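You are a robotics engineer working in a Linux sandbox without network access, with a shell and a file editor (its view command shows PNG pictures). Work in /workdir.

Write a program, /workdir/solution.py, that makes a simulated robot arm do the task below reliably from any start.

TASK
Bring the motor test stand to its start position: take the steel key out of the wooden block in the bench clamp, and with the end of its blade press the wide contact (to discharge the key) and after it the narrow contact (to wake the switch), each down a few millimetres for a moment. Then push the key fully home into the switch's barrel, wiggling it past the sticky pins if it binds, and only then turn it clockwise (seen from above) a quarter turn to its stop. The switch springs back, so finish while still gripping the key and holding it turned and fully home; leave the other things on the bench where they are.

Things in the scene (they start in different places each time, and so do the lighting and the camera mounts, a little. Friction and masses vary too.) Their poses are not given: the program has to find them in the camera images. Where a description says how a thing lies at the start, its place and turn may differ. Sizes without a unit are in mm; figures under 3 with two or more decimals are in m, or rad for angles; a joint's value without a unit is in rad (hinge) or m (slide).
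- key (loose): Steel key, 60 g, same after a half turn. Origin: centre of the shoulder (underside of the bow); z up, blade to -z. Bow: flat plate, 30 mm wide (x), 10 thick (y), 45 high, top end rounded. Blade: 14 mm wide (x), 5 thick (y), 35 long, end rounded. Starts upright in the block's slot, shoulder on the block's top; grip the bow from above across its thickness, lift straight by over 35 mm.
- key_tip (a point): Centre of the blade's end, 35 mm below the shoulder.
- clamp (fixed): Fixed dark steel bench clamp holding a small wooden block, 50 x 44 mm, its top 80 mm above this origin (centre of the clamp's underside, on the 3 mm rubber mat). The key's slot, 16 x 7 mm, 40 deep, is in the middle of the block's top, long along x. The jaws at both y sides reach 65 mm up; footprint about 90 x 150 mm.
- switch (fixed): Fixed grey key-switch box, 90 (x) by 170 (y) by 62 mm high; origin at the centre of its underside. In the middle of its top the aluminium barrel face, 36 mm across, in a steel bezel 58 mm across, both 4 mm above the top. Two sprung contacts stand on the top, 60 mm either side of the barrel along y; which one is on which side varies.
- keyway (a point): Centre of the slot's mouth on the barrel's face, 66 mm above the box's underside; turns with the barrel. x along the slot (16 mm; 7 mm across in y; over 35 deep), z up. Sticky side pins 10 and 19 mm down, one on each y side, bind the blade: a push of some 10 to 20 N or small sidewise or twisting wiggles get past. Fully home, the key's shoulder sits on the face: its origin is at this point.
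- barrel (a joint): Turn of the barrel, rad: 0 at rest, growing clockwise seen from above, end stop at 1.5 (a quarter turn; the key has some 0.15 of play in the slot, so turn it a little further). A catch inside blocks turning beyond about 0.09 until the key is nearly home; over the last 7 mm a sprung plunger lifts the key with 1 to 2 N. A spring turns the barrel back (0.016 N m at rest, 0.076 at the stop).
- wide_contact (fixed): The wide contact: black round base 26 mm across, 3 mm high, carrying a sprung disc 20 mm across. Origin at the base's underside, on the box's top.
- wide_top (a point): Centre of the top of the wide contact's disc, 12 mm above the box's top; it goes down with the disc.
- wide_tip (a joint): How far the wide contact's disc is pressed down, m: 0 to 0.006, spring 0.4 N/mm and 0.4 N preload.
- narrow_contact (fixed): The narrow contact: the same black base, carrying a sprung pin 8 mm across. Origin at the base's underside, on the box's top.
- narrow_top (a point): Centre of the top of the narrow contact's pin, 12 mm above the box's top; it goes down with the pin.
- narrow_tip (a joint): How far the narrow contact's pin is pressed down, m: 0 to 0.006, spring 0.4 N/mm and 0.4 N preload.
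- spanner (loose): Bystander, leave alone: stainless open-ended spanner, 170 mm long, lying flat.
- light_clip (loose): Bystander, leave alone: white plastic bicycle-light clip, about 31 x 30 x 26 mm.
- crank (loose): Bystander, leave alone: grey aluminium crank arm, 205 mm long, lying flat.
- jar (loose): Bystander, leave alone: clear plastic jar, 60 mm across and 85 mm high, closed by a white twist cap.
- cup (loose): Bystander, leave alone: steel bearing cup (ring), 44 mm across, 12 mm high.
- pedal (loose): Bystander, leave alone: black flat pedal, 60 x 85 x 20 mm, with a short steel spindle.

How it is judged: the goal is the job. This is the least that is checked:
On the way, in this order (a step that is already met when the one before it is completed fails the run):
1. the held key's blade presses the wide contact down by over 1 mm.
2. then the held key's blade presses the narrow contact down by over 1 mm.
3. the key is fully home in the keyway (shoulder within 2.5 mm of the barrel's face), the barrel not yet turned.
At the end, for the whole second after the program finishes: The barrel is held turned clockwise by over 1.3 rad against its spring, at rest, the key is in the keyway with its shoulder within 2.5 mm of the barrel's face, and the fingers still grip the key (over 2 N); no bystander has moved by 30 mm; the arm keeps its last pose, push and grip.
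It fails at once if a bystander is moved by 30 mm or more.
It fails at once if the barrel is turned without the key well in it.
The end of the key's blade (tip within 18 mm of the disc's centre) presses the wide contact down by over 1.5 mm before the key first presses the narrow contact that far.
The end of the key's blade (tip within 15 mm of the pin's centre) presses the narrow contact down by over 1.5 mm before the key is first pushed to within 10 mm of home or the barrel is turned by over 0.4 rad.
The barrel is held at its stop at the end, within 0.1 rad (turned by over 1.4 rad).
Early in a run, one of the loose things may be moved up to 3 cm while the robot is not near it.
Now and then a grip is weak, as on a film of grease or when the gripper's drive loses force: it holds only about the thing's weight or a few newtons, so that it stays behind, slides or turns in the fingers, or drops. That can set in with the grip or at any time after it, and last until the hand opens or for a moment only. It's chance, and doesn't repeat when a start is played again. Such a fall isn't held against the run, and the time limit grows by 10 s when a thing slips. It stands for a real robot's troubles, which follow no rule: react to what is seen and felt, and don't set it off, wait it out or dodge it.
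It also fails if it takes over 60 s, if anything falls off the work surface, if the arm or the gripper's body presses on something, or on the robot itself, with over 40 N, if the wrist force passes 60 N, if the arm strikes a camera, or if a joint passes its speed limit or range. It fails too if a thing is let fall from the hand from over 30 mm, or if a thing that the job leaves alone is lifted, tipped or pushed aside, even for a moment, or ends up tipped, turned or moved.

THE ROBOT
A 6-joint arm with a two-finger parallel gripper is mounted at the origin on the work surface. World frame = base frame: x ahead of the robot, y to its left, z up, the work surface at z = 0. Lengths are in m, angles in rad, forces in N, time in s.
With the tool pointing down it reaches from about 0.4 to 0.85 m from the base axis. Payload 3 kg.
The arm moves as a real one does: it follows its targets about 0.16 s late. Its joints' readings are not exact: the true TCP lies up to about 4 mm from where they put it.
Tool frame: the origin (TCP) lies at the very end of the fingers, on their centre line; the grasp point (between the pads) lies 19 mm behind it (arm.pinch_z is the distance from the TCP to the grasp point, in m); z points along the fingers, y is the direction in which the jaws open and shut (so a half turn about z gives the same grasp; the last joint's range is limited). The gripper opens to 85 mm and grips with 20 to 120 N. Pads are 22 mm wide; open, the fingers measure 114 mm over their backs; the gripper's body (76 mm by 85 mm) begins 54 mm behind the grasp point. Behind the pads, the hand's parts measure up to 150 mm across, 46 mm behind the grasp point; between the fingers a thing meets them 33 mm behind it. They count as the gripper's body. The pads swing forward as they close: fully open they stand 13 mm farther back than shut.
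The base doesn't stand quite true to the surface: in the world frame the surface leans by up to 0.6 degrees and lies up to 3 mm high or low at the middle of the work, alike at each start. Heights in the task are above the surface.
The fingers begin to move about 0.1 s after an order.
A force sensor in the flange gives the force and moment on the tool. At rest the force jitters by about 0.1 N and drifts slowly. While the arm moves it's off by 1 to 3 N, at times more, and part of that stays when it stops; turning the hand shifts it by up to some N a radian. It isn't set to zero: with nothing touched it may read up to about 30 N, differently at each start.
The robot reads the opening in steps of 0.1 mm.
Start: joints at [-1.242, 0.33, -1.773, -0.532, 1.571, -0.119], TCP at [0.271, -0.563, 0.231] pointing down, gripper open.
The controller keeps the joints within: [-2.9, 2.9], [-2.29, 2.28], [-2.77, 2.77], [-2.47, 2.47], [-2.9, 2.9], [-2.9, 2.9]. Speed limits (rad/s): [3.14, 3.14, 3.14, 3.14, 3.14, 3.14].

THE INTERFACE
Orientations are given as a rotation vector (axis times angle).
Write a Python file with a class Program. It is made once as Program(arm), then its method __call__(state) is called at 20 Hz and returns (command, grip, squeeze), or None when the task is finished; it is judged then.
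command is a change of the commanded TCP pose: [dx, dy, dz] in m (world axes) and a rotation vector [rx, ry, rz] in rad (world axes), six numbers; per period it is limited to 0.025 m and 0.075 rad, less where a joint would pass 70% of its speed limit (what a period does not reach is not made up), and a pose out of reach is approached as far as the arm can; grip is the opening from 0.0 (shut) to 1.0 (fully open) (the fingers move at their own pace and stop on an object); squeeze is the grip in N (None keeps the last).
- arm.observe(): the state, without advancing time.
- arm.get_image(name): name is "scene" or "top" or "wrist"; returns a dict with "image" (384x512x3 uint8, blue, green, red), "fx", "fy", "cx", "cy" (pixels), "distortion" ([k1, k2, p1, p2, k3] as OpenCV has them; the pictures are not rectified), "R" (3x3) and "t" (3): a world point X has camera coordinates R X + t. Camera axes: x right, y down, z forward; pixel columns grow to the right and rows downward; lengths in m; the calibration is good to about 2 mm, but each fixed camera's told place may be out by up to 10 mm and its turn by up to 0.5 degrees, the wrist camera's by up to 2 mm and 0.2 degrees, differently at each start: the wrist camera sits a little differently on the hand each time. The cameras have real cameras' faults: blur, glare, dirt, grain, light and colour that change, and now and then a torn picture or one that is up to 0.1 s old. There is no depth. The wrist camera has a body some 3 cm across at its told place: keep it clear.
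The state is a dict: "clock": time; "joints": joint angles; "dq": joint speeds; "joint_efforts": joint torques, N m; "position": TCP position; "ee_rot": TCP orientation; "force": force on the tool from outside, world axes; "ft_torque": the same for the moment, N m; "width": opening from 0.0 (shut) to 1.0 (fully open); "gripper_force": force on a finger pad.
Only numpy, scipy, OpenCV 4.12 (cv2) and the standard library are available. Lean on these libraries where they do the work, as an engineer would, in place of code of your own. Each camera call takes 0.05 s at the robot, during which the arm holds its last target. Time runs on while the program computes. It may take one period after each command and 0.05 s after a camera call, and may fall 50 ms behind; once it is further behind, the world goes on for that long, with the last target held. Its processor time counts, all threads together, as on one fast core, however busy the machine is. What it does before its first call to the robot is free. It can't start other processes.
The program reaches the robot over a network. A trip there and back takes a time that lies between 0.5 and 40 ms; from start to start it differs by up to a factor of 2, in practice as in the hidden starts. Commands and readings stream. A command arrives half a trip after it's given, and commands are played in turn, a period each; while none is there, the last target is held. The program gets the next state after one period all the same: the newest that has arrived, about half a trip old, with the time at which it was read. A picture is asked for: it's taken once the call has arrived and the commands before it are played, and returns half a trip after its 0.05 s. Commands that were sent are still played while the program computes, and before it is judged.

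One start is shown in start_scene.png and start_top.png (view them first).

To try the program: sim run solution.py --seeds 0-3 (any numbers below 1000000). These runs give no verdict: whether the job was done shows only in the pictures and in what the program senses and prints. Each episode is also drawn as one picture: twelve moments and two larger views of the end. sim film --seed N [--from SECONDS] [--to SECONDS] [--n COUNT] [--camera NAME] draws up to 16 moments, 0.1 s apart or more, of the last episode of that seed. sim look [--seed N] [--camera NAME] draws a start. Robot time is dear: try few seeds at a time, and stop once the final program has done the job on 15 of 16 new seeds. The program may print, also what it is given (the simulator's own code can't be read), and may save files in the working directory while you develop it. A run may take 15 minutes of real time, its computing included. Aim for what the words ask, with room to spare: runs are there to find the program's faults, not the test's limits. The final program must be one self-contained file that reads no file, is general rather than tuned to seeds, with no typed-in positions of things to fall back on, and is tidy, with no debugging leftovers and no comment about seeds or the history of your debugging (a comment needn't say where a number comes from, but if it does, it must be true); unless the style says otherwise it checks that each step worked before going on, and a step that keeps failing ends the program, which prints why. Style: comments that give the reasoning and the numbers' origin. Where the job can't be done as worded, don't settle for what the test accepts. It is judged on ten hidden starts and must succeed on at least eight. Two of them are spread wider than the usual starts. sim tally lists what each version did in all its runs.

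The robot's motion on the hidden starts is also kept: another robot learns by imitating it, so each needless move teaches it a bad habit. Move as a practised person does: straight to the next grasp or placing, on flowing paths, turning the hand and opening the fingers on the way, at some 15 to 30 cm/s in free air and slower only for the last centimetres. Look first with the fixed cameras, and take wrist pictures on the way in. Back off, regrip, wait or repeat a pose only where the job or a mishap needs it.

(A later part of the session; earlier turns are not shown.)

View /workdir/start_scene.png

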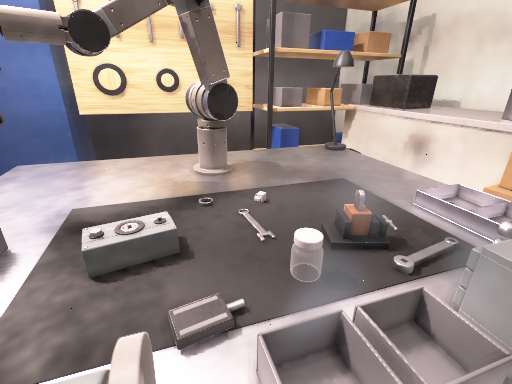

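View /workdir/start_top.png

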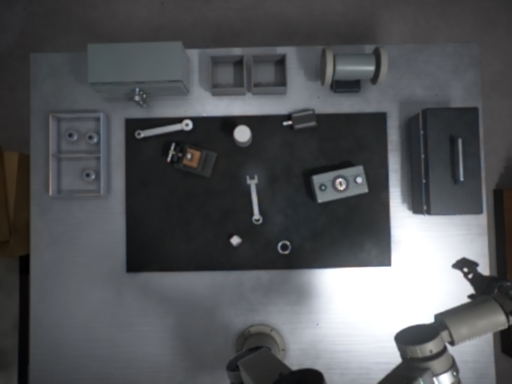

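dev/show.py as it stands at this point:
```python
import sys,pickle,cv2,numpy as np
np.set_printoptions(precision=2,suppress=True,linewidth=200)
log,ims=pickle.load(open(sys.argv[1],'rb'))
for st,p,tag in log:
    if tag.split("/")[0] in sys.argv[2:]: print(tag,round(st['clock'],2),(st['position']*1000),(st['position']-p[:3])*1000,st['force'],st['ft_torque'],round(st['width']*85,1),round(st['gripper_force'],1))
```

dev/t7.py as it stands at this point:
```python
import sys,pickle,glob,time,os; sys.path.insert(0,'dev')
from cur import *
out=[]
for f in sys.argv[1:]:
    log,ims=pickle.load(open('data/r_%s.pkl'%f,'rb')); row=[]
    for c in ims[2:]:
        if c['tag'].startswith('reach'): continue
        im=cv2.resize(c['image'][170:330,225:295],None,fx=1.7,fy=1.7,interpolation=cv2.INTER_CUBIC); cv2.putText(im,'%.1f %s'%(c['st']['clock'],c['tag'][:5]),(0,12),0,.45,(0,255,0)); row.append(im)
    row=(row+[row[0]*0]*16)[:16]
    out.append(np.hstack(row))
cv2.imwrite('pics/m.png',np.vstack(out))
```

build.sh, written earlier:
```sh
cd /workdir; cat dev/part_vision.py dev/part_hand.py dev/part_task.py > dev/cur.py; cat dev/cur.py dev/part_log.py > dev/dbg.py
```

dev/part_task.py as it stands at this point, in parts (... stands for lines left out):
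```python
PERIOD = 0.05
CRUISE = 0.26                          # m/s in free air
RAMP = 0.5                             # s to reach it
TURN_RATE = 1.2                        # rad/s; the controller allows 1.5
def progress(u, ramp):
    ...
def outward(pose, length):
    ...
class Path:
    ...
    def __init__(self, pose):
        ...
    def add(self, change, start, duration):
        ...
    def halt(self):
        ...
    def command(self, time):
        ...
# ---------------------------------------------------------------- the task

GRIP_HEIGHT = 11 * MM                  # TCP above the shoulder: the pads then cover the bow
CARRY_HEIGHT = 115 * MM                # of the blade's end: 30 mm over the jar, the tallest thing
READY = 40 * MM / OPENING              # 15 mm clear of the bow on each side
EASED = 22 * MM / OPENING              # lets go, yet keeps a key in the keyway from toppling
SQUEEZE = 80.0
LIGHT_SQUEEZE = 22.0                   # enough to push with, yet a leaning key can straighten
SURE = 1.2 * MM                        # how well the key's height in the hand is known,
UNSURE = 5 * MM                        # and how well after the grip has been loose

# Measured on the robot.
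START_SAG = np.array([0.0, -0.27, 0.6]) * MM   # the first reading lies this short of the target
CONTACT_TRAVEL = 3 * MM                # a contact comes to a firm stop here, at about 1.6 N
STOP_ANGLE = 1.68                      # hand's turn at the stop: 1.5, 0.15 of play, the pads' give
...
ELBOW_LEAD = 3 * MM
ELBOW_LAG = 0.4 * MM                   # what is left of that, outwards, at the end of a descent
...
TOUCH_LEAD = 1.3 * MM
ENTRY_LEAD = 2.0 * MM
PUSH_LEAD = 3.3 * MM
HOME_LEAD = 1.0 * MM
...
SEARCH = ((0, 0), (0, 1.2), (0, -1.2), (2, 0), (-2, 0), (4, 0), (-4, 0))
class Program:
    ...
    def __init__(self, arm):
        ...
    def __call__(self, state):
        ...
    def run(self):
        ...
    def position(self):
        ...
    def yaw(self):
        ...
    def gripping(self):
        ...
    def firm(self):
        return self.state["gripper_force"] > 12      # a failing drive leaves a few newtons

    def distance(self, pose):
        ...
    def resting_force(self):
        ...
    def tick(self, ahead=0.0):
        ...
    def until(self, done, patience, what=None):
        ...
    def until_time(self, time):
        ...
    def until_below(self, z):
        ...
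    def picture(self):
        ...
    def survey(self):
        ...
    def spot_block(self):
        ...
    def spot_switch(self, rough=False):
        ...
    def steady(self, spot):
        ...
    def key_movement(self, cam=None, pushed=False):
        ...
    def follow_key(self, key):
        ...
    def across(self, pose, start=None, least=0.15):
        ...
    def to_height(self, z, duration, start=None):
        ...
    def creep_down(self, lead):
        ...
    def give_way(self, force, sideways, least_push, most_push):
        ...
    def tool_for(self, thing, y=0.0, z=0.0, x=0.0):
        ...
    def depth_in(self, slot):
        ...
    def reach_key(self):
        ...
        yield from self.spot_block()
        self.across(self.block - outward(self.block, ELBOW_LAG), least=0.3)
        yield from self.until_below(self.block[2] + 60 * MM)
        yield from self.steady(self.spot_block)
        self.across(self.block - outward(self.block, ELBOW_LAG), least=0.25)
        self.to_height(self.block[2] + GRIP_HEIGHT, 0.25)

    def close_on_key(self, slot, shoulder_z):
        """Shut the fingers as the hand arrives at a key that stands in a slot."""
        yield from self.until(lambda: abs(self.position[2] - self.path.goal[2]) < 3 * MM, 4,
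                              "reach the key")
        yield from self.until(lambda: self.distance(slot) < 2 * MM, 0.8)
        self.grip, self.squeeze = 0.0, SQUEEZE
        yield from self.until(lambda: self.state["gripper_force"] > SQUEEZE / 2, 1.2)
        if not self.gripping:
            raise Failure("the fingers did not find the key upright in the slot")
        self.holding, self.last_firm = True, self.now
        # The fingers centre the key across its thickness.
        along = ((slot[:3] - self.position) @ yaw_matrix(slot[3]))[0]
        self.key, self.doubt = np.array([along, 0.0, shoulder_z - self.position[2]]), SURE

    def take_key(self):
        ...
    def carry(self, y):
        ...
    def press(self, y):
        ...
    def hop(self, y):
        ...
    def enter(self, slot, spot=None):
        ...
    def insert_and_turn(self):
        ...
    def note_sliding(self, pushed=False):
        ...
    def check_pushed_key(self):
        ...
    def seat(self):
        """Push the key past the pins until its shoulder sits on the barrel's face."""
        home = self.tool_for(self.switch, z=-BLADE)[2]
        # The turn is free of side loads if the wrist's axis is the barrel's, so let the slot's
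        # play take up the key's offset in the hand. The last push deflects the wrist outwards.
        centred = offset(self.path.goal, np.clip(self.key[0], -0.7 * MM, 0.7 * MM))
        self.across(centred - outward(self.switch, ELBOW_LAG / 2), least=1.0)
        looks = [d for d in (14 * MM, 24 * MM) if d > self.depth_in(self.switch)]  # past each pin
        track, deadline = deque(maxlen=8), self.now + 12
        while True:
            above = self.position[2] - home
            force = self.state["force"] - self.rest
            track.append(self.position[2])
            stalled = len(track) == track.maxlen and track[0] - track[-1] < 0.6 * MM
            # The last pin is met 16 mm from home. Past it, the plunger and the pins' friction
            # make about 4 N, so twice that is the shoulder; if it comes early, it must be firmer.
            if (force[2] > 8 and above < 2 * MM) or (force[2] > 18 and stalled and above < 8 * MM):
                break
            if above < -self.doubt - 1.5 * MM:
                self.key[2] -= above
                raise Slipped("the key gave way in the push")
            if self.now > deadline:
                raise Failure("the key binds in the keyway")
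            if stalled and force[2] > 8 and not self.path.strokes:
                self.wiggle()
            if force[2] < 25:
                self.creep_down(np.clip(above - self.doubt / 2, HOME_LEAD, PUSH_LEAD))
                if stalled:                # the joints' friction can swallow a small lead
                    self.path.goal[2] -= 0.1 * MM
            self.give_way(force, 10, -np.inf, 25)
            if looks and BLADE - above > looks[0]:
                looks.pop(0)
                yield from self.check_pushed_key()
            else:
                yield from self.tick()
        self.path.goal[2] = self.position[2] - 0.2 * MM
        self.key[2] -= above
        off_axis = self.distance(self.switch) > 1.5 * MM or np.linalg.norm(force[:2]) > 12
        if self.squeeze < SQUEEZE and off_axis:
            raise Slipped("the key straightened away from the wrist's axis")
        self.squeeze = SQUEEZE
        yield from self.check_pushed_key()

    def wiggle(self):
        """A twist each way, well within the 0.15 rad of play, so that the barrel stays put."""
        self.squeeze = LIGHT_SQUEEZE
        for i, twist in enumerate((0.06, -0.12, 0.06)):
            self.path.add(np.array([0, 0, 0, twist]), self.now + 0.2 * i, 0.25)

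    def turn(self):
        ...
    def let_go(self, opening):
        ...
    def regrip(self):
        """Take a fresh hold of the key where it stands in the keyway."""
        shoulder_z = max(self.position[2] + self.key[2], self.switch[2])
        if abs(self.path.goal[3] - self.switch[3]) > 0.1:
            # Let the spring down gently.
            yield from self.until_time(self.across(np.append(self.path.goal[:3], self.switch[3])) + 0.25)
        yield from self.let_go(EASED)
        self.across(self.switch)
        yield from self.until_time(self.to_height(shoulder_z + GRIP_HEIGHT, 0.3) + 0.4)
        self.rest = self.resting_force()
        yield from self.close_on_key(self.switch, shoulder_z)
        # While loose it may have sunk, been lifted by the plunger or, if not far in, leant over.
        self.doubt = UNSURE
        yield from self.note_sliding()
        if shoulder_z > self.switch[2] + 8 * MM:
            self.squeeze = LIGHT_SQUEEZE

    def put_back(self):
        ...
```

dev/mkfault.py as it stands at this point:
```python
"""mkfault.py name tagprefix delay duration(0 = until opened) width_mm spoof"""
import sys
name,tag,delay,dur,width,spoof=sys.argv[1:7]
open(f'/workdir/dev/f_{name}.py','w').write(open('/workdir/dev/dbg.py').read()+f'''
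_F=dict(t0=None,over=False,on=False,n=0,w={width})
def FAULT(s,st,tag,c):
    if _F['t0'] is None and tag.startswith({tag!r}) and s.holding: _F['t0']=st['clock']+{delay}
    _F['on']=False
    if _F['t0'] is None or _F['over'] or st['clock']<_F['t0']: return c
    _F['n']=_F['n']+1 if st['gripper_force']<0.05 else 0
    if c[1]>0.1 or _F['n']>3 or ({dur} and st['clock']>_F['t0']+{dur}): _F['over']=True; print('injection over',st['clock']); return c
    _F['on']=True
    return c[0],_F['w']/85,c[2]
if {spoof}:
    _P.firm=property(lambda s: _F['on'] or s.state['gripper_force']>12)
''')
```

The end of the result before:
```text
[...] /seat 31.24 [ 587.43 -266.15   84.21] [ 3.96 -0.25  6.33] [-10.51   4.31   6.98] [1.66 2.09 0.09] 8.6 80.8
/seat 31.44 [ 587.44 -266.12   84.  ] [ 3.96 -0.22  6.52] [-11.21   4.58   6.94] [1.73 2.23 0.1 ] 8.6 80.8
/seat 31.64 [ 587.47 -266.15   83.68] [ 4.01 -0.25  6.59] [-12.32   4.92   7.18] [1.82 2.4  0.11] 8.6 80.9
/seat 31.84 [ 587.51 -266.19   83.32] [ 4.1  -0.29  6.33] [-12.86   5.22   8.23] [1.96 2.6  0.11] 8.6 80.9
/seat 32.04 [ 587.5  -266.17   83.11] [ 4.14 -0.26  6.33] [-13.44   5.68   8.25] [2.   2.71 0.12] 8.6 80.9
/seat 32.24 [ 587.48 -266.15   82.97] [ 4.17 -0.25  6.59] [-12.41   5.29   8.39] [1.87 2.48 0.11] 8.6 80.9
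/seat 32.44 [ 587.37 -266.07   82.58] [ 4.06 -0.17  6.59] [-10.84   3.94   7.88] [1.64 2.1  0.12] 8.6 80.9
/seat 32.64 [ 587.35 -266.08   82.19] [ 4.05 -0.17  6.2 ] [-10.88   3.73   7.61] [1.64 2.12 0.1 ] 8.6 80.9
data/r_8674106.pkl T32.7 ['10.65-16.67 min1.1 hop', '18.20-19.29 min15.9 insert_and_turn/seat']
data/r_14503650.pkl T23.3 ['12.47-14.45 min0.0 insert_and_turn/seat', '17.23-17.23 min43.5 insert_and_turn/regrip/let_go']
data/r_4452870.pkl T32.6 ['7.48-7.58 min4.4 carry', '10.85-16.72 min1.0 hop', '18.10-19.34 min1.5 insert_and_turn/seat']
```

```bash
cd /workdir; python3 dev/show.py data/r_4235741.pkl insert_and_turn | awk '$2>12.7 && $2<16.2' | awk 'NR%3==0'| cut -c16-200; grep -n "squeeze" dev/f_d.py
```

```text
/regrip 12.81 [605.98  67.68 100.61] [0.02 0.01 0.02] [ 1.24 -6.74  0.89] [ 0.17  0.03 -0.01] 22.0 0.0
/regrip/close_on_key 12.96 [605.99  67.7  100.6 ] [0.02 0.03 0.  ] [ 1.16 -6.79  0.7 ] [ 0.17  0.04 -0.01] 22.0 0.0
/regrip/close_on_key 13.11 [606.01  67.7  100.62] [0.04 0.04 0.03] [ 1.15 -6.89  0.73] [0.18 0.02 0.  ] 13.7 0.0
/seat 13.34 [606.05  67.28 100.61] [ 0.09 -0.38  3.33] [ 2.08 -8.94 -0.32] [-0.31 -0.13 -0.01] 8.7 80.5
/seat 13.49 [606.42  67.31  99.19] [ 0.47 -0.35  3.3 ] [ 2.25 -8.07  0.89] [-0.15 -0.13 -0.02] 8.7 80.5
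/seat 13.72 [606.54  67.33  96.64] [ 0.66 -0.32  3.3 ] [ 0.46 -5.73  7.73] [ 0.4   0.1  -0.01] 8.7 81.7
/seat 13.87 [606.25  67.33  94.7 ] [ 0.43 -0.32  3.3 ] [ 1.15 -6.01  3.59] [ 0.34 -0.06  0.  ] 8.7 81.2
/seat 14.02 [605.79  67.34  92.43] [ 0.01 -0.31  3.3 ] [ 0.43 -6.8   1.3 ] [ 0.24  0.04 -0.02] 8.7 80.8
/seat 14.17 [605.78  67.32  90.32] [ 0.01 -0.32  3.3 ] [ 1.32 -6.72  1.03] [ 0.13  0.   -0.01] 8.7 80.8
/seat 14.32 [605.82  67.32  88.22] [ 0.05 -0.32  4.46] [ 0.94 -6.8   1.82] [ 0.11  0.02 -0.02] 8.7 80.8
/seat 14.55 [605.85  67.33  85.42] [ 0.08 -0.31  3.3 ] [ 0.6  -7.01  3.26] [ 0.16  0.1  -0.01] 8.7 80.8
/seat 14.7 [605.89  67.33  83.28] [ 0.12 -0.31  2.7 ] [ 0.69 -6.89  3.16] [ 0.16  0.04 -0.01] 8.7 80.8
/seat 14.85 [605.86  67.35  81.36] [ 0.09 -0.29  1.  ] [ 1.7  -7.06  3.12] [ 0.15 -0.01 -0.  ] 8.7 80.8
/seat 15.0 [605.91  67.3   80.68] [ 0.14 -0.34  1.  ] [ 1.33 -6.72  2.9 ] [0.15 0.03 0.  ] 8.7 80.8
/seat 15.15 [605.85  67.31  80.01] [ 0.09 -0.33  1.  ] [ 1.52 -7.2   3.52] [ 0.09  0.01 -0.  ] 8.7 80.9
/seat/check_pushed_key/note_sliding/key_movement 15.3 [606.08  67.34  79.74] [ 0.32 -0.3   0.2 ] [-1.1  -6.21  9.23] [ 0.24  0.61 -0.02] 8.7 81.8
/turn 15.61 [606.28  67.34  79.67] [ 0.52 -0.3   0.13] [-2.02 -5.9  11.59] [ 0.37  0.83 -0.01] 8.7 82.3
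/turn 15.76 [606.3   67.35  79.7 ] [ 0.53 -0.3   0.16] [-1.97 -5.83 11.5 ] [ 0.39  0.81 -0.01] 8.7 82.3
/turn 15.91 [606.32  67.32  79.72] [ 0.55 -0.32  0.18] [ 1.96 -5.65 10.61] [0.45 0.07 0.02] 8.7 82.3
/turn 16.06 [606.3   67.34  79.7 ] [ 0.53 -0.3   0.16] [ 0.26 -6.99 11.97] [0.15 0.29 0.04] 8.7 82.3
548:        self.grip, self.squeeze = 1.0, SQUEEZE
559:            return next(self.job), self.grip, self.squeeze
775:        self.grip, self.squeeze = 0.0, SQUEEZE
929:        if self.squeeze < SQUEEZE and off_axis:
931:        self.squeeze = SQUEEZE
936:        self.squeeze = LIGHT_SQUEEZE
991:            self.squeeze = LIGHT_SQUEEZE
```

```bash
cd /workdir; python3 - <<'E'
p='dev/part_task.py'; s=open(p).read()
def rep(a,b,n=1):
    global s
    assert s.count(a)==n,(a,s.count(a)); s=s.replace(a,b)
rep('LIGHT_SQUEEZE = 22.0','LIGHT_SQUEEZE = 24.0')
rep('''self.state["gripper_force"] > 12      # a failing drive leaves a few newtons''','''self.state["gripper_force"] > self.squeeze / 2''')
rep('def close_on_key(self, slot, shoulder_z)','def close_on_key(self, slot, shoulder_z, squeeze=SQUEEZE)')
rep('self.grip, self.squeeze = 0.0, SQUEEZE\n','self.grip, self.squeeze = 0.0, squeeze\n')
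rep('lambda: self.state["gripper_force"] > SQUEEZE / 2, 1.2','lambda: self.firm, 1.2')
rep('''        self.squeeze = LIGHT_SQUEEZE
        for i, twist''','''        for i, twist''')
rep('''        yield from self.close_on_key(self.switch, shoulder_z)
        # While loose it may have sunk, been lifted by the plunger or, if not far in, leant over.
        self.doubt = UNSURE
        yield from self.note_sliding()
        if shoulder_z > self.switch[2] + 8 * MM:
            self.squeeze = LIGHT_SQUEEZE
''','''        # While loose it may have sunk, been lifted by the plunger or, if not far in, leant over.
        shallow = shoulder_z > self.switch[2] + 8 * MM
        yield from self.close_on_key(self.switch, shoulder_z, LIGHT_SQUEEZE if shallow else SQUEEZE)
        self.doubt = UNSURE
        yield from self.note_sliding()
''')
rep('deque(maxlen=8), self.now + 12','deque(maxlen=8), self.now + 6')
rep('raise Failure("the key binds in the keyway")','raise Slipped("the key binds in the keyway")')
open(p,'w').write(s)
E
sed -i "s/s.state\['gripper_force'\]>12/s.state['gripper_force']>s.squeeze\/2/" dev/mkfault.py
sh dev/build.sh;  python3 dev/mkfault.py d hop 0.6 0 9.93 1; sim run dev/f_d.py --seeds 24 | grep -v drawn | tee /tmp/o; python3 dev/show.py $(grep -o '/workdir/data/r_[0-9]*.pkl' /tmp/o) insert_and_turn | awk '$2>17' | awk 'NR%4==0' | cut -c16-200 | head -70
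```

```text
seed 24: ran (32.03 s)
  peaks (forces smoothed over 0.04 s; joint_speed as a share of its limit): {'wrist_N': 20.98, 'joint_speed': 0.41}
  printed:
    /workdir/data/r_153806.pkl
    16.6 s: the key slid up in the fingers; gripping it anew in the keyway.
    injection over 16.4833
    21.3 s: the key slid up in the fingers; gripping it anew in the keyway.
    25.5 s: the key straightened away from the wrist's axis; gripping it anew in the keyway.
    Done at 30.7 s: the key is home and held at the barrel's stop.
    reach_key@0.0:4N take_key@4.4:13N carry@5.8:4N press@8.8:3N hop@9.9:10N press@11.1:5N hop@12.1:5N enter@13.0:2N seat@14.6:7N note_sliding@16.4:4N regrip@16.5:4N seat@17.8:11N note_sliding@21.1:8N regrip@21.2:7N seat@22.7:16N note_sliding@25.4:18N regrip@25.5:19N seat@26.9:10N turn@28.1:22N @30.6:21N
    key [-0.1003  0.     -4.8166] turned 1.709 F [-13.8   5.6  15.4] TCP-keyway [ 0.  -0.1  4.7] q6 1.57 grip 83
1 run
/regrip 17.17 [ 586.18 -265.01   84.85] [-1.36  0.83 -8.11] [-1.06 -3.47  3.28] [0.02 0.1  0.09] 22.0 0.0
/regrip 17.37 [ 585.6  -264.66   89.07] [-1.94  1.18 -3.89] [-2.   -3.62  3.35] [0.01 0.1  0.13] 22.0 0.0
/regrip/close_on_key 17.57 [ 586.73 -265.37   91.59] [-0.81  0.47 -1.38] [-1.7  -2.84  3.48] [0.02 0.11 0.1 ] 22.0 0.0
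/regrip/note_sliding/key_movement 17.77 [ 587.28 -265.74   92.53] [-0.26  0.11 -0.43] [-2.76 -4.96  3.39] [-0.4   0.34  0.1 ] 9.5 31.3
/seat 18.05 [ 587.36 -265.79   92.67] [-0.19  0.06  3.38] [-3.34 -4.63  2.95] [-0.37  0.5   0.1 ] 9.5 31.2
/seat 18.25 [ 587.72 -266.02   92.6 ] [ 0.15 -0.17  3.41] [-9.42 -1.27  5.65] [0.42 1.92 0.1 ] 9.5 31.7
/seat 18.45 [ 587.81 -266.03   92.04] [ 0.21 -0.16  3.34] [-9.48  0.19  8.83] [0.78 2.04 0.1 ] 9.5 32.2
/seat 18.65 [ 587.91 -266.06   91.72] [ 0.29 -0.19  3.4 ] [-8.75  1.05  9.46] [0.94 1.93 0.07] 9.5 32.2
/seat 18.85 [ 587.94 -266.1    91.4 ] [ 0.32 -0.23  3.48] [-8.14  0.28  8.32] [0.87 1.82 0.08] 9.5 32.1
/seat 19.05 [ 587.98 -266.07   90.95] [ 0.36 -0.2   3.3 ] [-8.29  0.42  7.92] [0.88 1.81 0.1 ] 9.5 32.0
/seat 19.25 [ 587.98 -266.12   90.64] [ 0.36 -0.25  3.3 ] [-8.35  0.18  7.6 ] [0.91 1.84 0.1 ] 9.5 31.9
/seat 19.45 [ 588.   -266.08   90.28] [ 0.37 -0.2   3.42] [-9.18  0.68  7.67] [0.98 1.93 0.11] 9.5 31.9
/seat 19.65 [ 588.01 -266.12   89.86] [ 0.39 -0.25  3.3 ] [-9.28  0.64  7.19] [1.01 2.   0.1 ] 9.5 31.8
/seat 19.85 [ 588.06 -266.11   89.57] [ 0.44 -0.24  3.3 ] [-10.01   0.85   6.92] [1.08 2.08 0.11] 9.5 31.8
/seat 20.05 [ 588.11 -266.16   89.29] [ 0.49 -0.29  3.48] [-9.02  0.18  6.36] [0.97 1.91 0.09] 9.5 31.7
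/seat 20.25 [ 588.12 -266.18   88.83] [ 0.49 -0.31  3.3 ] [-9.65  0.35  6.45] [1.05 2.02 0.1 ] 9.5 31.7
/seat 20.45 [ 588.16 -266.18   88.54] [ 0.53 -0.3   3.3 ] [-8.42 -0.07  5.31] [0.86 1.74 0.1 ] 9.5 31.6
/seat 20.65 [ 588.11 -266.16   88.22] [ 0.48 -0.29  3.45] [-6.95 -1.06  3.48] [0.68 1.39 0.12] 9.5 31.5
/seat 20.85 [ 588.25 -266.24   87.91] [ 0.62 -0.37  3.44] [-8.76  0.06  4.82] [0.95 1.85 0.11] 9.5 31.6
/regrip/let_go 21.21 [ 588.31 -266.29   87.47] [ 0.69 -0.42  3.1 ] [-8.58 -0.06  4.4 ] [0.87 1.76 0.11] 9.5 31.5
/regrip/let_go 21.49 [ 588.66 -266.53   87.87] [ 1.04 -0.66  3.5 ] [-0.85 -3.45  4.46] [0.02 0.1  0.1 ] 17.9 0.0
/regrip 21.69 [ 588.64 -266.5    86.5 ] [ 1.1  -0.66 -5.08] [-1.54 -3.35  3.56] [0.02 0.11 0.12] 22.0 0.0
/regrip 21.89 [ 588.14 -266.17   87.25] [ 0.6  -0.33 -6.08] [-1.45 -3.1   3.56] [0.04 0.1  0.11] 22.0 0.0
/regrip 22.09 [ 587.39 -265.77   91.28] [-0.16  0.08 -2.05] [-0.94 -3.53  3.73] [0.03 0.09 0.1 ] 22.0 0.0
/regrip/close_on_key 22.29 [ 587.38 -265.74   92.58] [-0.17  0.1  -0.76] [-0.8  -2.82  3.71] [0.04 0.1  0.08] 22.0 0.0
/regrip/note_sliding/key_movement 22.49 [ 587.39 -265.78   93.01] [-0.15  0.06 -0.32] [-1.6  -3.76  3.6 ] [-0.19  0.21  0.09] 9.3 29.7
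/seat 22.86 [ 587.41 -265.75   93.06] [-0.13  0.09  3.02] [-1.92 -3.58  2.2 ] [-0.13  0.25  0.09] 9.3 29.7
/seat 23.06 [ 587.43 -265.77   93.12] [-0.11  0.07  3.08] [-2.   -3.38  2.41] [-0.15  0.27  0.08] 9.3 29.7
/seat 23.26 [ 587.81 -265.99   91.99] [ 0.28 -0.16  2.25] [-5.56 -1.23  6.57] [0.39 1.11 0.08] 9.3 30.2
/seat 23.46 [ 587.81 -266.04   90.68] [ 0.29 -0.21  1.  ] [-6.42 -1.48  6.67] [0.43 1.2  0.11] 9.3 30.1
/seat 23.66 [ 587.82 -266.05   90.27] [ 0.31 -0.22  1.  ] [-7.23 -1.16  7.48] [0.54 1.39 0.1 ] 9.3 30.2
/seat 23.86 [ 587.87 -266.03   89.91] [ 0.36 -0.21  1.1 ] [-7.44 -0.75  7.57] [0.57 1.47 0.1 ] 9.3 30.2
/seat 24.06 [ 587.91 -266.07   89.58] [ 0.39 -0.24  1.1 ] [-8.24 -0.27  7.02] [0.65 1.63 0.09] 9.3 30.2
/seat 24.26 [ 587.92 -266.08   89.21] [ 0.41 -0.25  1.  ] [-9.04  0.36  7.09] [0.75 1.79 0.09] 9.3 30.2
/seat 24.46 [ 587.96 -266.08   88.91] [ 0.45 -0.26  1.1 ] [-9.8   0.68  7.41] [0.83 1.93 0.09] 9.3 30.3
/seat 24.66 [ 587.99 -266.09   88.59] [ 0.48 -0.27  1.18] [-10.12   1.07   7.64] [0.88 2.09 0.09] 9.3 30.3
/seat 24.86 [ 588.01 -266.16   88.24] [ 0.5  -0.34  1.13] [-11.13   1.57   8.35] [1.02 2.32 0.09] 9.3 30.4
/seat 25.06 [ 588.05 -266.17   87.96] [ 0.56 -0.35  1.1 ] [-11.83   1.59   8.27] [1.1  2.47 0.07] 9.3 30.4
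/seat 25.26 [ 588.07 -266.16   87.71] [ 0.62 -0.34  1.27] [-13.6    2.55  10.31] [1.29 2.79 0.1 ] 9.3 30.7
/regrip/let_go 25.46 [ 588.29 -266.27   87.72] [ 0.87 -0.45  1.47] [-13.85   2.85  12.6 ] [1.39 2.87 0.1 ] 9.3 31.0
/regrip/let_go 25.74 [ 588.51 -266.43   87.64] [ 1.09 -0.61  1.39] [-1.2  -3.04  4.42] [0.04 0.12 0.09] 17.6 0.0
/regrip 25.94 [ 588.53 -266.43   87.35] [ 0.99 -0.59  8.31] [-1.12 -3.09  4.6 ] [0.05 0.12 0.12] 22.0 0.0
/regrip 26.14 [ 588.19 -266.22   81.6 ] [ 0.65 -0.38  4.31] [-1.78 -3.29  4.26] [0.03 0.13 0.1 ] 22.0 0.0
/regrip 26.34 [ 587.73 -265.96   77.72] [ 0.18 -0.12  0.43] [-1.06 -3.46  3.33] [0.01 0.1  0.12] 22.0 0.0
/regrip/close_on_key 26.54 [ 587.63 -265.9    77.35] [ 0.09 -0.06  0.06] [-1.24 -3.41  3.6 ] [0.04 0.09 0.11] 22.0 0.0
/regrip/note_sliding/key_movement 26.74 [ 587.63 -265.9    77.34] [ 0.09 -0.06  0.04] [-1.27 -4.29  2.87] [-0.15  0.16  0.11] 9.0 80.2
/seat 27.1 [ 587.65 -265.9    77.35] [ 0.11 -0.06  3.3 ] [-1.68 -4.32  3.34] [-0.11  0.21  0.11] 9.0 80.4
/seat 27.3 [ 587.89 -266.06   74.75] [ 0.4  -0.24  1.57] [-0.88 -3.6   6.65] [-0.08 -0.03  0.1 ] 9.0 80.9
/seat 27.5 [ 587.49 -265.82   73.24] [ 0.11 -0.05  1.  ] [-1.63 -4.94  6.54] [-0.24  0.1   0.11] 9.0 80.9
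/seat 27.7 [ 587.44 -265.79   72.4 ] [ 0.15 -0.06  1.  ] [-1.47 -4.84  5.73] [-0.27  0.1   0.11] 9.0 80.9
/seat 27.9 [ 587.34 -265.73   71.52] [ 0.07 -0.01  1.  ] [-2.21 -4.86  7.38] [-0.3   0.16  0.11] 9.0 80.9
/turn 28.1 [ 587.5  -265.85   71.05] [ 0.23 -0.13  0.14] [-4.61 -3.03 13.48] [0.14 0.78 0.11] 9.0 81.7
/turn 28.38 [ 587.63 -265.91   71.06] [ 0.36 -0.19  0.15] [-3.76 -2.97 13.35] [0.08 0.58 0.09] 9.0 81.9
/turn 28.58 [ 587.62 -265.91   71.05] [ 0.35 -0.19  0.14] [-2.22 -4.24 12.73] [-0.07  0.42  0.12] 9.0 81.9
/turn 28.78 [ 587.62 -265.98   71.07] [ 0.35 -0.25  0.16] [-3.71 -5.13 12.74] [-0.47  0.49  0.14] 9.0 82.0
/turn 28.98 [ 587.58 -265.99   71.07] [ 0.31 -0.27  0.16] [-4.9  -6.8  13.38] [-0.82  0.74  0.12] 9.0 82.0
/turn 29.18 [ 587.59 -266.02   71.08] [ 0.32 -0.3   0.17] [-7.34 -7.41 13.55] [-1.02  1.14  0.12] 9.0 82.2
/turn 29.38 [ 587.55 -266.04   71.04] [ 0.28 -0.32  0.13] [-9.57 -6.1  16.08] [-0.77  1.77  0.11] 9.0 82.4
/turn 29.58 [ 587.55 -266.05   71.06] [ 0.28 -0.32  0.15] [-11.84  -4.91  16.42] [-0.59  2.25  0.1 ] 9.0 82.6
/turn 29.78 [ 587.53 -266.02   71.03] [ 0.26 -0.3   0.12] [-13.7   -3.03  18.52] [-0.38  2.62  0.11] 9.0 82.7
/turn 29.98 [ 587.55 -266.     71.05] [ 0.28 -0.28  0.14] [-13.86  -1.07  17.56] [0.06 2.64 0.1 ] 9.0 82.6
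/turn 30.18 [ 587.57 -265.95   71.04] [ 0.3  -0.23  0.13] [-13.63  -0.3   18.15] [0.36 2.6  0.11] 9.0 82.7
/turn 30.38 [ 587.58 -265.93   71.05] [ 0.31 -0.21  0.14] [-14.72   1.35  18.85] [0.61 2.77 0.17] 9.0 82.8
/turn/check_pushed_key/note_sliding/key_movement 30.58 [ 587.58 -265.93   71.04] [ 0.31 -0.21  0.13] [-14.96   1.95  18.89] [0.72 2.83 0.26] 9.0 82.9
```

```bash
cd /workdir; python3 - <<'E'
p='dev/part_task.py'; s=open(p).read()
def rep(a,b,n=1):
    global s
    assert s.count(a)==n,(a,s.count(a)); s=s.replace(a,b)
rep('''            if above < -self.doubt - 1.5 * MM:
''','''            if above < -self.doubt - 1.5 * MM or self.position[2] < self.switch[2] + 2.5 * MM:
''')
open(p,'w').write(s)
E
sh dev/build.sh; python3 dev/mkfault.py a carry 0.9 0 9.85 0; python3 dev/mkfault.py e carry 0.9 0.12 9.97 0
cat dev/dbg.py - > dev/f_s.py <<'E'

_D=[0]
def FAULT(s,st,tag,c):
    if 'enter' in tag and not _D[0]: _D[0]=1; s.key[1]+=0.0019
    return c
E
i=26; for f in a e s; do sim run dev/f_$f.py --seeds $i | grep -v drawn; i=$((i+1)); done
```

```text
seed 26: ran (35.81 s)
  peaks (forces smoothed over 0.04 s; joint_speed as a share of its limit): {'wrist_N': 24.9, 'joint_speed': 0.41}
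  printed:
    /workdir/data/r_14259170.pkl
    4.7 s: the gripper lost its force in the lift; gripping it anew in the block.
    12.9 s: the gripper lost its force; gripping it anew in the block.
    injection over 19.3833
    Done at 34.5 s: the key is home and held at the barrel's stop.
    reach_key@0.0:3N take_key@3.3:2N put_back@4.7:2N take_key@10.3:11N carry@11.3:2N put_back@12.9:3N take_key@20.1:11N carry@21.0:3N press@23.4:2N hop@24.3:10N press@25.4:4N hop@26.8:11N enter@27.6:3N seat@29.4:8N turn@32.0:24N @34.4:24N
    key [-0.1571  0.     -9.1589] turned 1.705 F [23.2  6.5 -3.3] TCP-keyway [0.3 0.4 9.4] q6 2.25 grip 79
1 run
seed 27: ran (33.16 s, 0.05 s of it while the program computed)
  peaks (forces smoothed over 0.04 s; joint_speed as a share of its limit): {'wrist_N': 11.7, 'joint_speed': 0.41}
  printed:
    /workdir/data/r_10019950.pkl
    injection over 7.3917
    8.5 s: the key moved in the fingers; gripping it anew in the block.
    Done at 31.9 s: the key is home and held at the barrel's stop.
    reach_key@0.0:5N take_key@4.8:7N carry@6.3:3N put_back@8.4:11N take_key@17.8:6N carry@18.7:5N press@21.5:3N hop@22.3:10N press@23.5:2N hop@24.5:9N enter@25.4:1N seat@26.9:9N turn@29.3:13N @31.8:13N
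    key [ -0.0133   0.     -11.197 ] turned 1.715 F [-7.1 -1.6 11.4] TCP-keyway [ 0.   0.1 11.2] q6 1.67 grip 81
1 run
seed 28: ran (20.12 s, 0.05 s of it while the program computed)
  peaks (forces smoothed over 0.04 s; joint_speed as a share of its limit): {'wrist_N': 26.07, 'joint_speed': 0.41}
  printed:
    /workdir/data/r_7928824.pkl
    Done at 18.8 s: the key is home and held at the barrel's stop.
    reach_key@0.0:3N take_key@3.3:10N carry@4.7:3N press@7.1:3N hop@8.2:12N press@9.3:2N hop@10.3:13N enter@11.2:9N seat@13.1:16N turn@16.1:27N @18.7:26N
    key [  0.063   1.9   -10.809] turned 1.709 F [-19.2   4.3  16.7] TCP-keyway [ 0.6 -0.8 10.8] q6 1.54 grip 82
1 run
```

```bash
cd /workdir; python3 dev/show.py data/r_14259170.pkl take_key put_back | awk '$2<11' | awk 'NR%3==0' | cut -c1-200 | head -60;  python3 dev/show.py data/r_14259170.pkl insert_and_turn | tail -62 | awk 'NR%4==0'|cut -c16-200; python3 dev/show.py data/r_7928824.pkl insert_and_turn | head -50 | awk 'NR%2==0'| cut -c16-200; python3 dev/t7.py 10019950 14259170
```

View /workdir/pics/m.png

```text
take_key/close_on_key 3.49 [ 578.82 -116.19  108.12] [ 4.55  1.39 17.82] [ 4.99 -2.01 -5.18] [ 0.14 -0.15  0.2 ] 40.0 0.0
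take_key/close_on_key 3.64 [ 576.86 -116.67   96.28] [2.7  0.99 6.36] [ 4.01 -1.32 -5.28] [ 0.16 -0.14  0.17] 40.0 0.0
take_key/close_on_key 3.79 [ 575.38 -117.3    91.45] [1.22 0.35 1.53] [ 4.29 -1.64 -4.68] [ 0.13 -0.13  0.19] 40.0 0.0
take_key/close_on_key 3.94 [ 574.73 -117.58   90.39] [0.57 0.07 0.48] [ 4.23 -1.95 -4.36] [ 0.14 -0.15  0.17] 32.9 0.0
take_key/close_on_key 4.09 [ 574.47 -117.68   90.13] [ 0.31 -0.03  0.21] [ 4.1  -1.74 -4.66] [ 0.15 -0.15  0.18] 10.6 0.0
take_key 4.24 [ 574.6  -117.76   90.29] [-1.22  0.24 -1.69] [ 4.37 -1.48 -3.18] [ 0.19 -0.17  0.18] 8.9 79.4
take_key 4.39 [ 574.59 -117.76   90.27] [ -2.51   0.49 -13.62] [ 4.54 -1.75 -5.05] [ 0.14 -0.15  0.17] 9.7 23.5
take_key 4.54 [ 572.68 -117.42   90.28] [ -4.36   0.82 -35.36] [ 5.53 -3.96 -5.79] [-0.24 -0.26  0.21] 9.7 17.7
put_back 4.69 [ 574.53 -117.87  107.28] [ -1.51   0.17 -33.69] [ 3.47 -1.   -5.75] [ 0.14 -0.16  0.17] 9.7 17.8
put_back 4.84 [ 574.57 -117.88  127.92] [ -1.48   0.16 -16.97] [ 4.13 -1.39 -4.23] [ 0.13 -0.17  0.19] 9.7 17.8
put_back 4.99 [ 574.75 -117.95  138.04] [ -1.29   0.09 -16.42] [ 4.29 -2.04 -5.11] [ 0.13 -0.16  0.2 ] 9.7 17.8
put_back 5.14 [ 575.32 -118.14  146.89] [  0.71  -0.43 -14.29] [ 4.46 -1.74 -5.88] [ 0.16 -0.16  0.19] 9.7 17.8
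put_back 5.39 [ 574.72 -117.93  159.59] [ 0.12 -0.23  6.83] [ 4.33 -2.33 -5.12] [ 0.14 -0.14  0.18] 9.7 17.8
put_back 5.54 [ 574.71 -117.9   160.08] [ 0.1  -0.19 22.62] [ 3.11 -1.69 -4.96] [ 0.16 -0.07  0.19] 9.7 17.8
put_back 5.69 [ 577.35 -118.82  151.89] [ 2.74 -1.11 18.61] [ 3.67 -2.63 -4.89] [ 0.12 -0.15  0.18] 9.7 17.8
put_back/enter/until_below 5.84 [ 575.72 -118.31  138.53] [ 1.11 -0.6   8.  ] [ 4.32 -2.57 -5.84] [ 0.12 -0.14  0.18] 9.7 17.8
put_back/enter/until_below 5.99 [ 575.2  -118.07  133.84] [ 0.59 -0.36  6.06] [ 3.98 -1.98 -4.63] [ 0.13 -0.15  0.19] 9.7 17.8
put_back/enter 6.14 [ 574.87 -117.97  129.64] [ 0.42 -0.3   2.  ] [ 4.31 -1.9  -5.28] [ 0.13 -0.14  0.2 ] 9.7 17.8
put_back/enter 6.29 [ 574.69 -117.92  128.1 ] [ 0.28 -0.25  2.  ] [ 4.42 -1.88 -4.37] [ 0.12 -0.13  0.2 ] 9.7 17.8
put_back/enter 6.44 [ 574.52 -117.87  126.89] [ 0.11 -0.2   2.  ] [ 4.59 -1.53 -4.79] [ 0.12 -0.15  0.2 ] 9.7 17.8
put_back/enter 6.59 [ 574.44 -117.83  125.69] [ 0.03 -0.17  2.  ] [ 4.44 -2.07 -4.92] [ 0.13 -0.13  0.2 ] 9.7 17.8
put_back/enter 6.74 [ 574.45 -117.85  124.45] [ 0.04 -0.19  2.  ] [ 4.23 -1.73 -4.95] [ 0.13 -0.15  0.17] 9.7 17.8
put_back/enter 6.89 [ 574.4  -117.8   123.16] [-0.02 -0.14  2.  ] [ 4.41 -1.69 -4.79] [ 0.11 -0.15  0.19] 9.7 17.8
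put_back/enter 7.04 [ 574.41 -117.83  121.91] [-0.01 -0.16  2.  ] [ 4.42 -2.44 -4.85] [ 0.14 -0.14  0.2 ] 9.7 17.8
put_back 7.19 [ 574.42 -117.82  120.7 ] [ 0.   -0.15  3.3 ] [ 4.5  -2.09 -4.51] [ 0.12 -0.16  0.19] 9.7 17.8
put_back 7.34 [ 574.45 -117.85  118.84] [ 0.03 -0.18  3.3 ] [ 4.71 -2.57 -5.02] [ 0.13 -0.14  0.23] 9.7 17.8
put_back 7.49 [ 574.42 -117.83  116.82] [-0.01 -0.15  3.3 ] [ 4.3  -2.61 -4.46] [ 0.11 -0.13  0.2 ] 9.7 17.8
put_back 7.64 [ 574.43 -117.83  114.75] [-0.02 -0.14  3.3 ] [ 4.94 -1.9  -4.72] [ 0.11 -0.15  0.21] 9.7 17.8
put_back 7.79 [ 574.44 -117.84  112.72] [-0.03 -0.14  3.3 ] [ 4.26 -1.91 -4.66] [ 0.12 -0.14  0.19] 9.7 17.8
put_back 7.94 [ 574.44 -117.84  110.64] [-0.05 -0.13  3.3 ] [ 5.   -1.97 -5.34] [ 0.14 -0.15  0.2 ] 9.7 17.8
put_back 8.09 [ 574.5  -117.84  108.64] [-0.02 -0.12  3.3 ] [ 4.89 -1.94 -5.2 ] [ 0.15 -0.15  0.2 ] 9.7 17.8
put_back 8.24 [ 574.53 -117.87  106.58] [-0.01 -0.14  3.3 ] [ 4.13 -2.17 -4.73] [ 0.11 -0.12  0.18] 9.7 17.8
put_back 8.39 [ 574.52 -117.87  104.54] [-0.03 -0.14  3.3 ] [ 4.07 -2.06 -5.17] [ 0.13 -0.15  0.2 ] 9.7 17.8
put_back 8.54 [ 574.56 -117.88  102.51] [ 0.   -0.15  3.3 ] [ 4.67 -2.07 -5.06] [ 0.13 -0.15  0.21] 9.7 17.8
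put_back 8.69 [ 574.56 -117.87  100.47] [ 0.   -0.13  3.3 ] [ 4.12 -1.96 -4.7 ] [ 0.12 -0.13  0.19] 9.7 17.8
put_back 8.84 [ 574.55 -117.87   98.43] [-0.   -0.14  3.3 ] [ 3.95 -2.21 -4.79] [ 0.13 -0.15  0.19] 9.7 17.8
put_back 8.99 [ 574.55 -117.88   96.37] [-0.   -0.14  3.3 ] [ 4.49 -1.92 -4.8 ] [ 0.14 -0.15  0.18] 9.7 17.8
put_back 9.14 [ 574.55 -117.86   94.35] [-0.01 -0.12  3.3 ] [ 4.03 -1.99 -4.79] [ 0.13 -0.11  0.19] 9.7 17.8
put_back 9.29 [ 574.53 -117.87   92.28] [-0.03 -0.13  2.  ] [ 4.26 -1.91 -4.95] [ 0.13 -0.12  0.19] 9.7 17.8
put_back 9.44 [ 574.52 -117.88   90.62] [-0.03 -0.15  1.3 ] [ 4.46 -2.29 -4.6 ] [ 0.11 -0.14  0.21] 9.7 17.8
put_back 9.59 [ 574.59 -117.86   89.98] [ 0.04 -0.13  1.3 ] [ 4.87 -1.74 -4.84] [ 0.11 -0.15  0.2 ] 9.7 17.8
put_back/let_go 9.74 [ 574.54 -117.88   89.07] [-0.02 -0.14  0.39] [ 4.62 -1.91 -4.58] [ 0.14 -0.14  0.22] 9.7 17.8
put_back/let_go 9.89 [ 574.65 -117.87   88.79] [ 0.09 -0.14  0.1 ] [ 4.56 -2.01 -4.27] [ 0.13 -0.15  0.2 ] 24.2 0.0
put_back 10.04 [ 574.65 -117.87   88.73] [ 0.1  -0.13 -0.17] [ 4.56 -1.85 -4.29] [ 0.11 -0.15  0.2 ] 39.9 0.0
put_back 10.19 [ 574.64 -117.89   88.73] [ 0.08 -0.15 -1.14] [ 4.57 -2.01 -4.3 ] [ 0.13 -0.14  0.2 ] 40.0 0.0
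take_key/close_on_key 10.34 [ 574.65 -117.91   88.71] [ 0.09 -0.18 -1.21] [ 4.56 -1.97 -4.45] [ 0.12 -0.15  0.2 ] 40.0 0.0
take_key/close_on_key 10.49 [ 574.64 -117.92   88.71] [ 0.09 -0.18 -1.21] [ 4.56 -1.98 -4.32] [ 0.12 -0.16  0.19] 39.5 0.0
take_key/close_on_key 10.64 [ 574.61 -117.92   88.69] [ 0.06 -0.19 -1.23] [ 4.51 -1.92 -4.35] [ 0.13 -0.15  0.2 ] 18.0 0.0
take_key 10.79 [ 574.71 -117.92   88.79] [ 0.01 -0.15 -1.74] [ 5.25 -2.14  6.21] [ 0.06 -0.32  0.18] 8.9 80.5
take_key 10.94 [ 574.72 -117.93   88.81] [-2.77  0.41 -9.58] [ 5.55 -2.47  6.23] [ 0.07 -0.35  0.2 ] 8.9 80.5
/seat 31.34 [532.98 199.5   80.92] [-0.01  0.36  3.3 ] [ 5.19 -0.77 -2.57] [ 0.38 -0.34  0.14] 8.9 78.9
/seat 31.54 [532.98 199.53  78.31] [-0.01  0.38  2.07] [ 5.05 -0.77 -1.46] [ 0.4  -0.33  0.12] 8.9 79.0
/seat 31.74 [532.94 199.54  76.47] [-0.04  0.4   1.  ] [ 5.28 -0.48 -0.87] [ 0.42 -0.33  0.13] 8.9 79.1
/seat/check_pushed_key/note_sliding/key_movement 31.94 [533.04 199.53  75.85] [0.06 0.39 0.2 ] [ 3.25 -1.54  3.29] [0.23 0.13 0.13] 8.9 79.9
/turn 32.24 [533.27 199.58  75.76] [0.28 0.43 0.11] [ 1.25 -2.79  7.18] [-0.13  0.5   0.12] 8.9 80.6
/turn 32.44 [533.3  199.58  75.78] [0.31 0.44 0.13] [ 1.81 -2.26  6.3 ] [-0.01  0.33  0.14] 8.9 80.6
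/turn 32.64 [533.31 199.6   75.78] [0.33 0.46 0.14] [ 4.02 -0.98  5.44] [ 0.26 -0.19  0.12] 8.9 80.3
/turn 32.84 [533.32 199.64  75.81] [0.33 0.5  0.16] [6.23 1.91 4.93] [ 0.87 -0.55  0.08] 8.9 80.2
/turn 33.04 [533.31 199.67  75.81] [0.33 0.53 0.17] [10.36  3.68  4.24] [ 1.47 -1.34  0.06] 8.9 79.8
/turn 33.24 [533.35 199.7   75.85] [0.37 0.56 0.21] [14.32  6.79  1.71] [ 1.91 -2.24  0.  ] 8.9 79.7
/turn 33.44 [533.4  199.69  75.89] [0.41 0.55 0.25] [18.37  7.2   0.72] [ 2.04 -3.07 -0.02] 8.9 79.6
/turn 33.64 [533.43 199.74  75.93] [0.44 0.59 0.3 ] [19.75  7.36 -4.13] [ 1.89 -3.27 -0.06] 8.9 79.1
/turn 33.84 [533.48 199.69  75.96] [0.5  0.54 0.4 ] [21.85  6.64 -3.86] [ 1.86 -3.98 -0.05] 8.9 79.0
/turn 34.04 [533.58 199.67  76.04] [0.54 0.52 0.57] [27.74  4.92 -4.66] [ 1.62 -5.    0.01] 8.9 79.0
/turn 34.24 [533.64 199.65  76.11] [0.56 0.51 0.83] [26.71  4.6  -7.83] [ 1.49 -4.81  0.05] 8.9 78.7
/enter/until_below 11.37 [624.17 269.8  128.93] [ 1.61  4.21 12.87] [-7.28  5.54 12.45] [-0.26 -0.5   0.1 ] 8.9 79.3
/enter/until_below 11.47 [626.68 267.75 127.12] [ 4.46  2.14 11.21] [-7.18  6.39 13.76] [-0.23 -0.53  0.1 ] 8.9 79.3
/enter/until_below 11.57 [624.95 266.58 121.6 ] [2.73 0.97 5.67] [-8.16  5.63 12.23] [-0.22 -0.47  0.1 ] 8.9 79.3
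/enter 11.67 [623.59 266.12 118.59] [1.29 0.85 2.65] [-8.13  6.21 12.39] [-0.22 -0.5   0.09] 8.9 79.3
/enter 11.85 [622.71 265.84 116.8 ] [0.06 1.96 0.87] [-7.99  6.09 12.03] [-0.24 -0.49  0.1 ] 8.9 79.3
/enter 11.95 [622.44 265.7  116.38] [-0.2   1.82  0.45] [-8.18  6.45 11.97] [-0.21 -0.47  0.1 ] 8.9 79.3
/enter 12.05 [622.65 264.62 116.16] [0.01 0.74 0.22] [-7.97  6.05 12.02] [-0.23 -0.49  0.09] 8.9 79.3
/enter 12.15 [622.72 264.09 115.97] [0.07 0.21 2.  ] [-8.21  5.99 12.33] [-0.22 -0.5   0.09] 8.9 79.3
/enter 12.25 [622.85 263.98 115.82] [0.21 0.1  2.  ] [-8.54  5.75 12.66] [-0.21 -0.52  0.1 ] 8.9 79.3
/enter 12.35 [622.67 263.9  114.48] [0.03 0.02 2.  ] [-8.12  5.85 12.52] [-0.24 -0.52  0.1 ] 8.9 79.3
/enter 12.45 [622.71 263.91 113.85] [0.06 0.03 2.  ] [-7.67  5.6  12.43] [-0.21 -0.5   0.09] 8.9 79.3
/enter 12.55 [622.69 263.89 112.93] [0.04 0.02 2.  ] [-7.93  5.37 12.54] [-0.2  -0.51  0.08] 8.9 79.3
/enter 12.65 [622.77 263.92 112.23] [0.12 0.04 2.  ] [-8.61  6.44 13.57] [-0.02 -0.36  0.09] 8.9 79.3
/enter 12.75 [622.88 264.08 111.64] [0.24 0.2  2.  ] [-9.51  8.24 16.44] [ 0.49 -0.11  0.07] 8.9 79.6
/enter 12.85 [622.91 264.15 110.97] [0.27 0.27 2.  ] [-10.8   11.67  16.56] [1.33 0.21 0.08] 8.9 79.6
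/enter 12.95 [622.76 264.28 110.16] [0.11 0.4  2.  ] [-10.35  13.28  13.49] [1.69 0.02 0.07] 8.9 79.1
/seat 13.05 [622.46 264.26 109.07] [-0.19  0.38  3.3 ] [-11.7   13.63  14.19] [1.71 0.42 0.09] 8.9 79.2
/seat 13.15 [622.47 264.26 108.27] [-0.17  0.38  3.3 ] [-11.3   12.58  14.24] [1.41 0.27 0.07] 8.9 79.4
/seat 13.25 [622.45 264.26 106.67] [-0.18  0.39  3.3 ] [-11.67  13.14  14.3 ] [1.58 0.36 0.09] 8.9 79.4
/seat 13.35 [622.45 264.3  105.35] [-0.17  0.43  3.3 ] [-11.65  13.55  14.45] [1.64 0.41 0.08] 8.9 79.4
/seat 13.45 [622.43 264.28 103.85] [-0.17  0.42  3.3 ] [-11.84  14.06  14.92] [1.7  0.42 0.09] 8.9 79.4
/seat 13.55 [622.58 264.34 102.69] [0.01 0.49 3.3 ] [-12.58  13.88  17.9 ] [1.77 0.65 0.07] 8.9 79.6
/seat 13.65 [622.75 264.46 101.55] [0.21 0.62 3.3 ] [-11.61  13.72  17.5 ] [1.63 0.38 0.09] 8.9 79.9
/seat 13.75 [622.62 264.44 100.17] [0.1 0.6 3.3] [-11.62  13.78  16.41] [1.62 0.34 0.09] 8.9 79.7
/seat/check_pushed_key/note_sliding/key_movement 13.85 [622.53 264.41  98.88] [0.02 0.58 3.3 ] [-11.78  13.51  16.39] [1.61 0.38 0.09] 8.9 79.7
Traceback (most recent call last):
  File "/workdir/dev/show.py", line 5, in <module>
    if tag.split("/")[0] in sys.argv[2:]: print(tag,round(st['clock'],2),(st['position']*1000),(st['position']-p[:3])*1000,st['force'],st['ft_torque'],round(st['width']*85,1),round(st['gripper_force'],1))
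                                          ~~~~~^^^^^^^^^^^^^^^^^^^^^^^^^^^^^^^^^^^^^^^^^^^^^^^^^^^^^^^^^^^^^^^^^^^^^^^^^^^^^^^^^^^^^^^^^^^^^^^^^^^^^^^^^^^^^^^^^^^^^^^^^^^^^^^^^^^^^^^^^^^^^^^^^^^^^^^^^^^^^
BrokenPipeError: [Errno 32] Broken pipe
```

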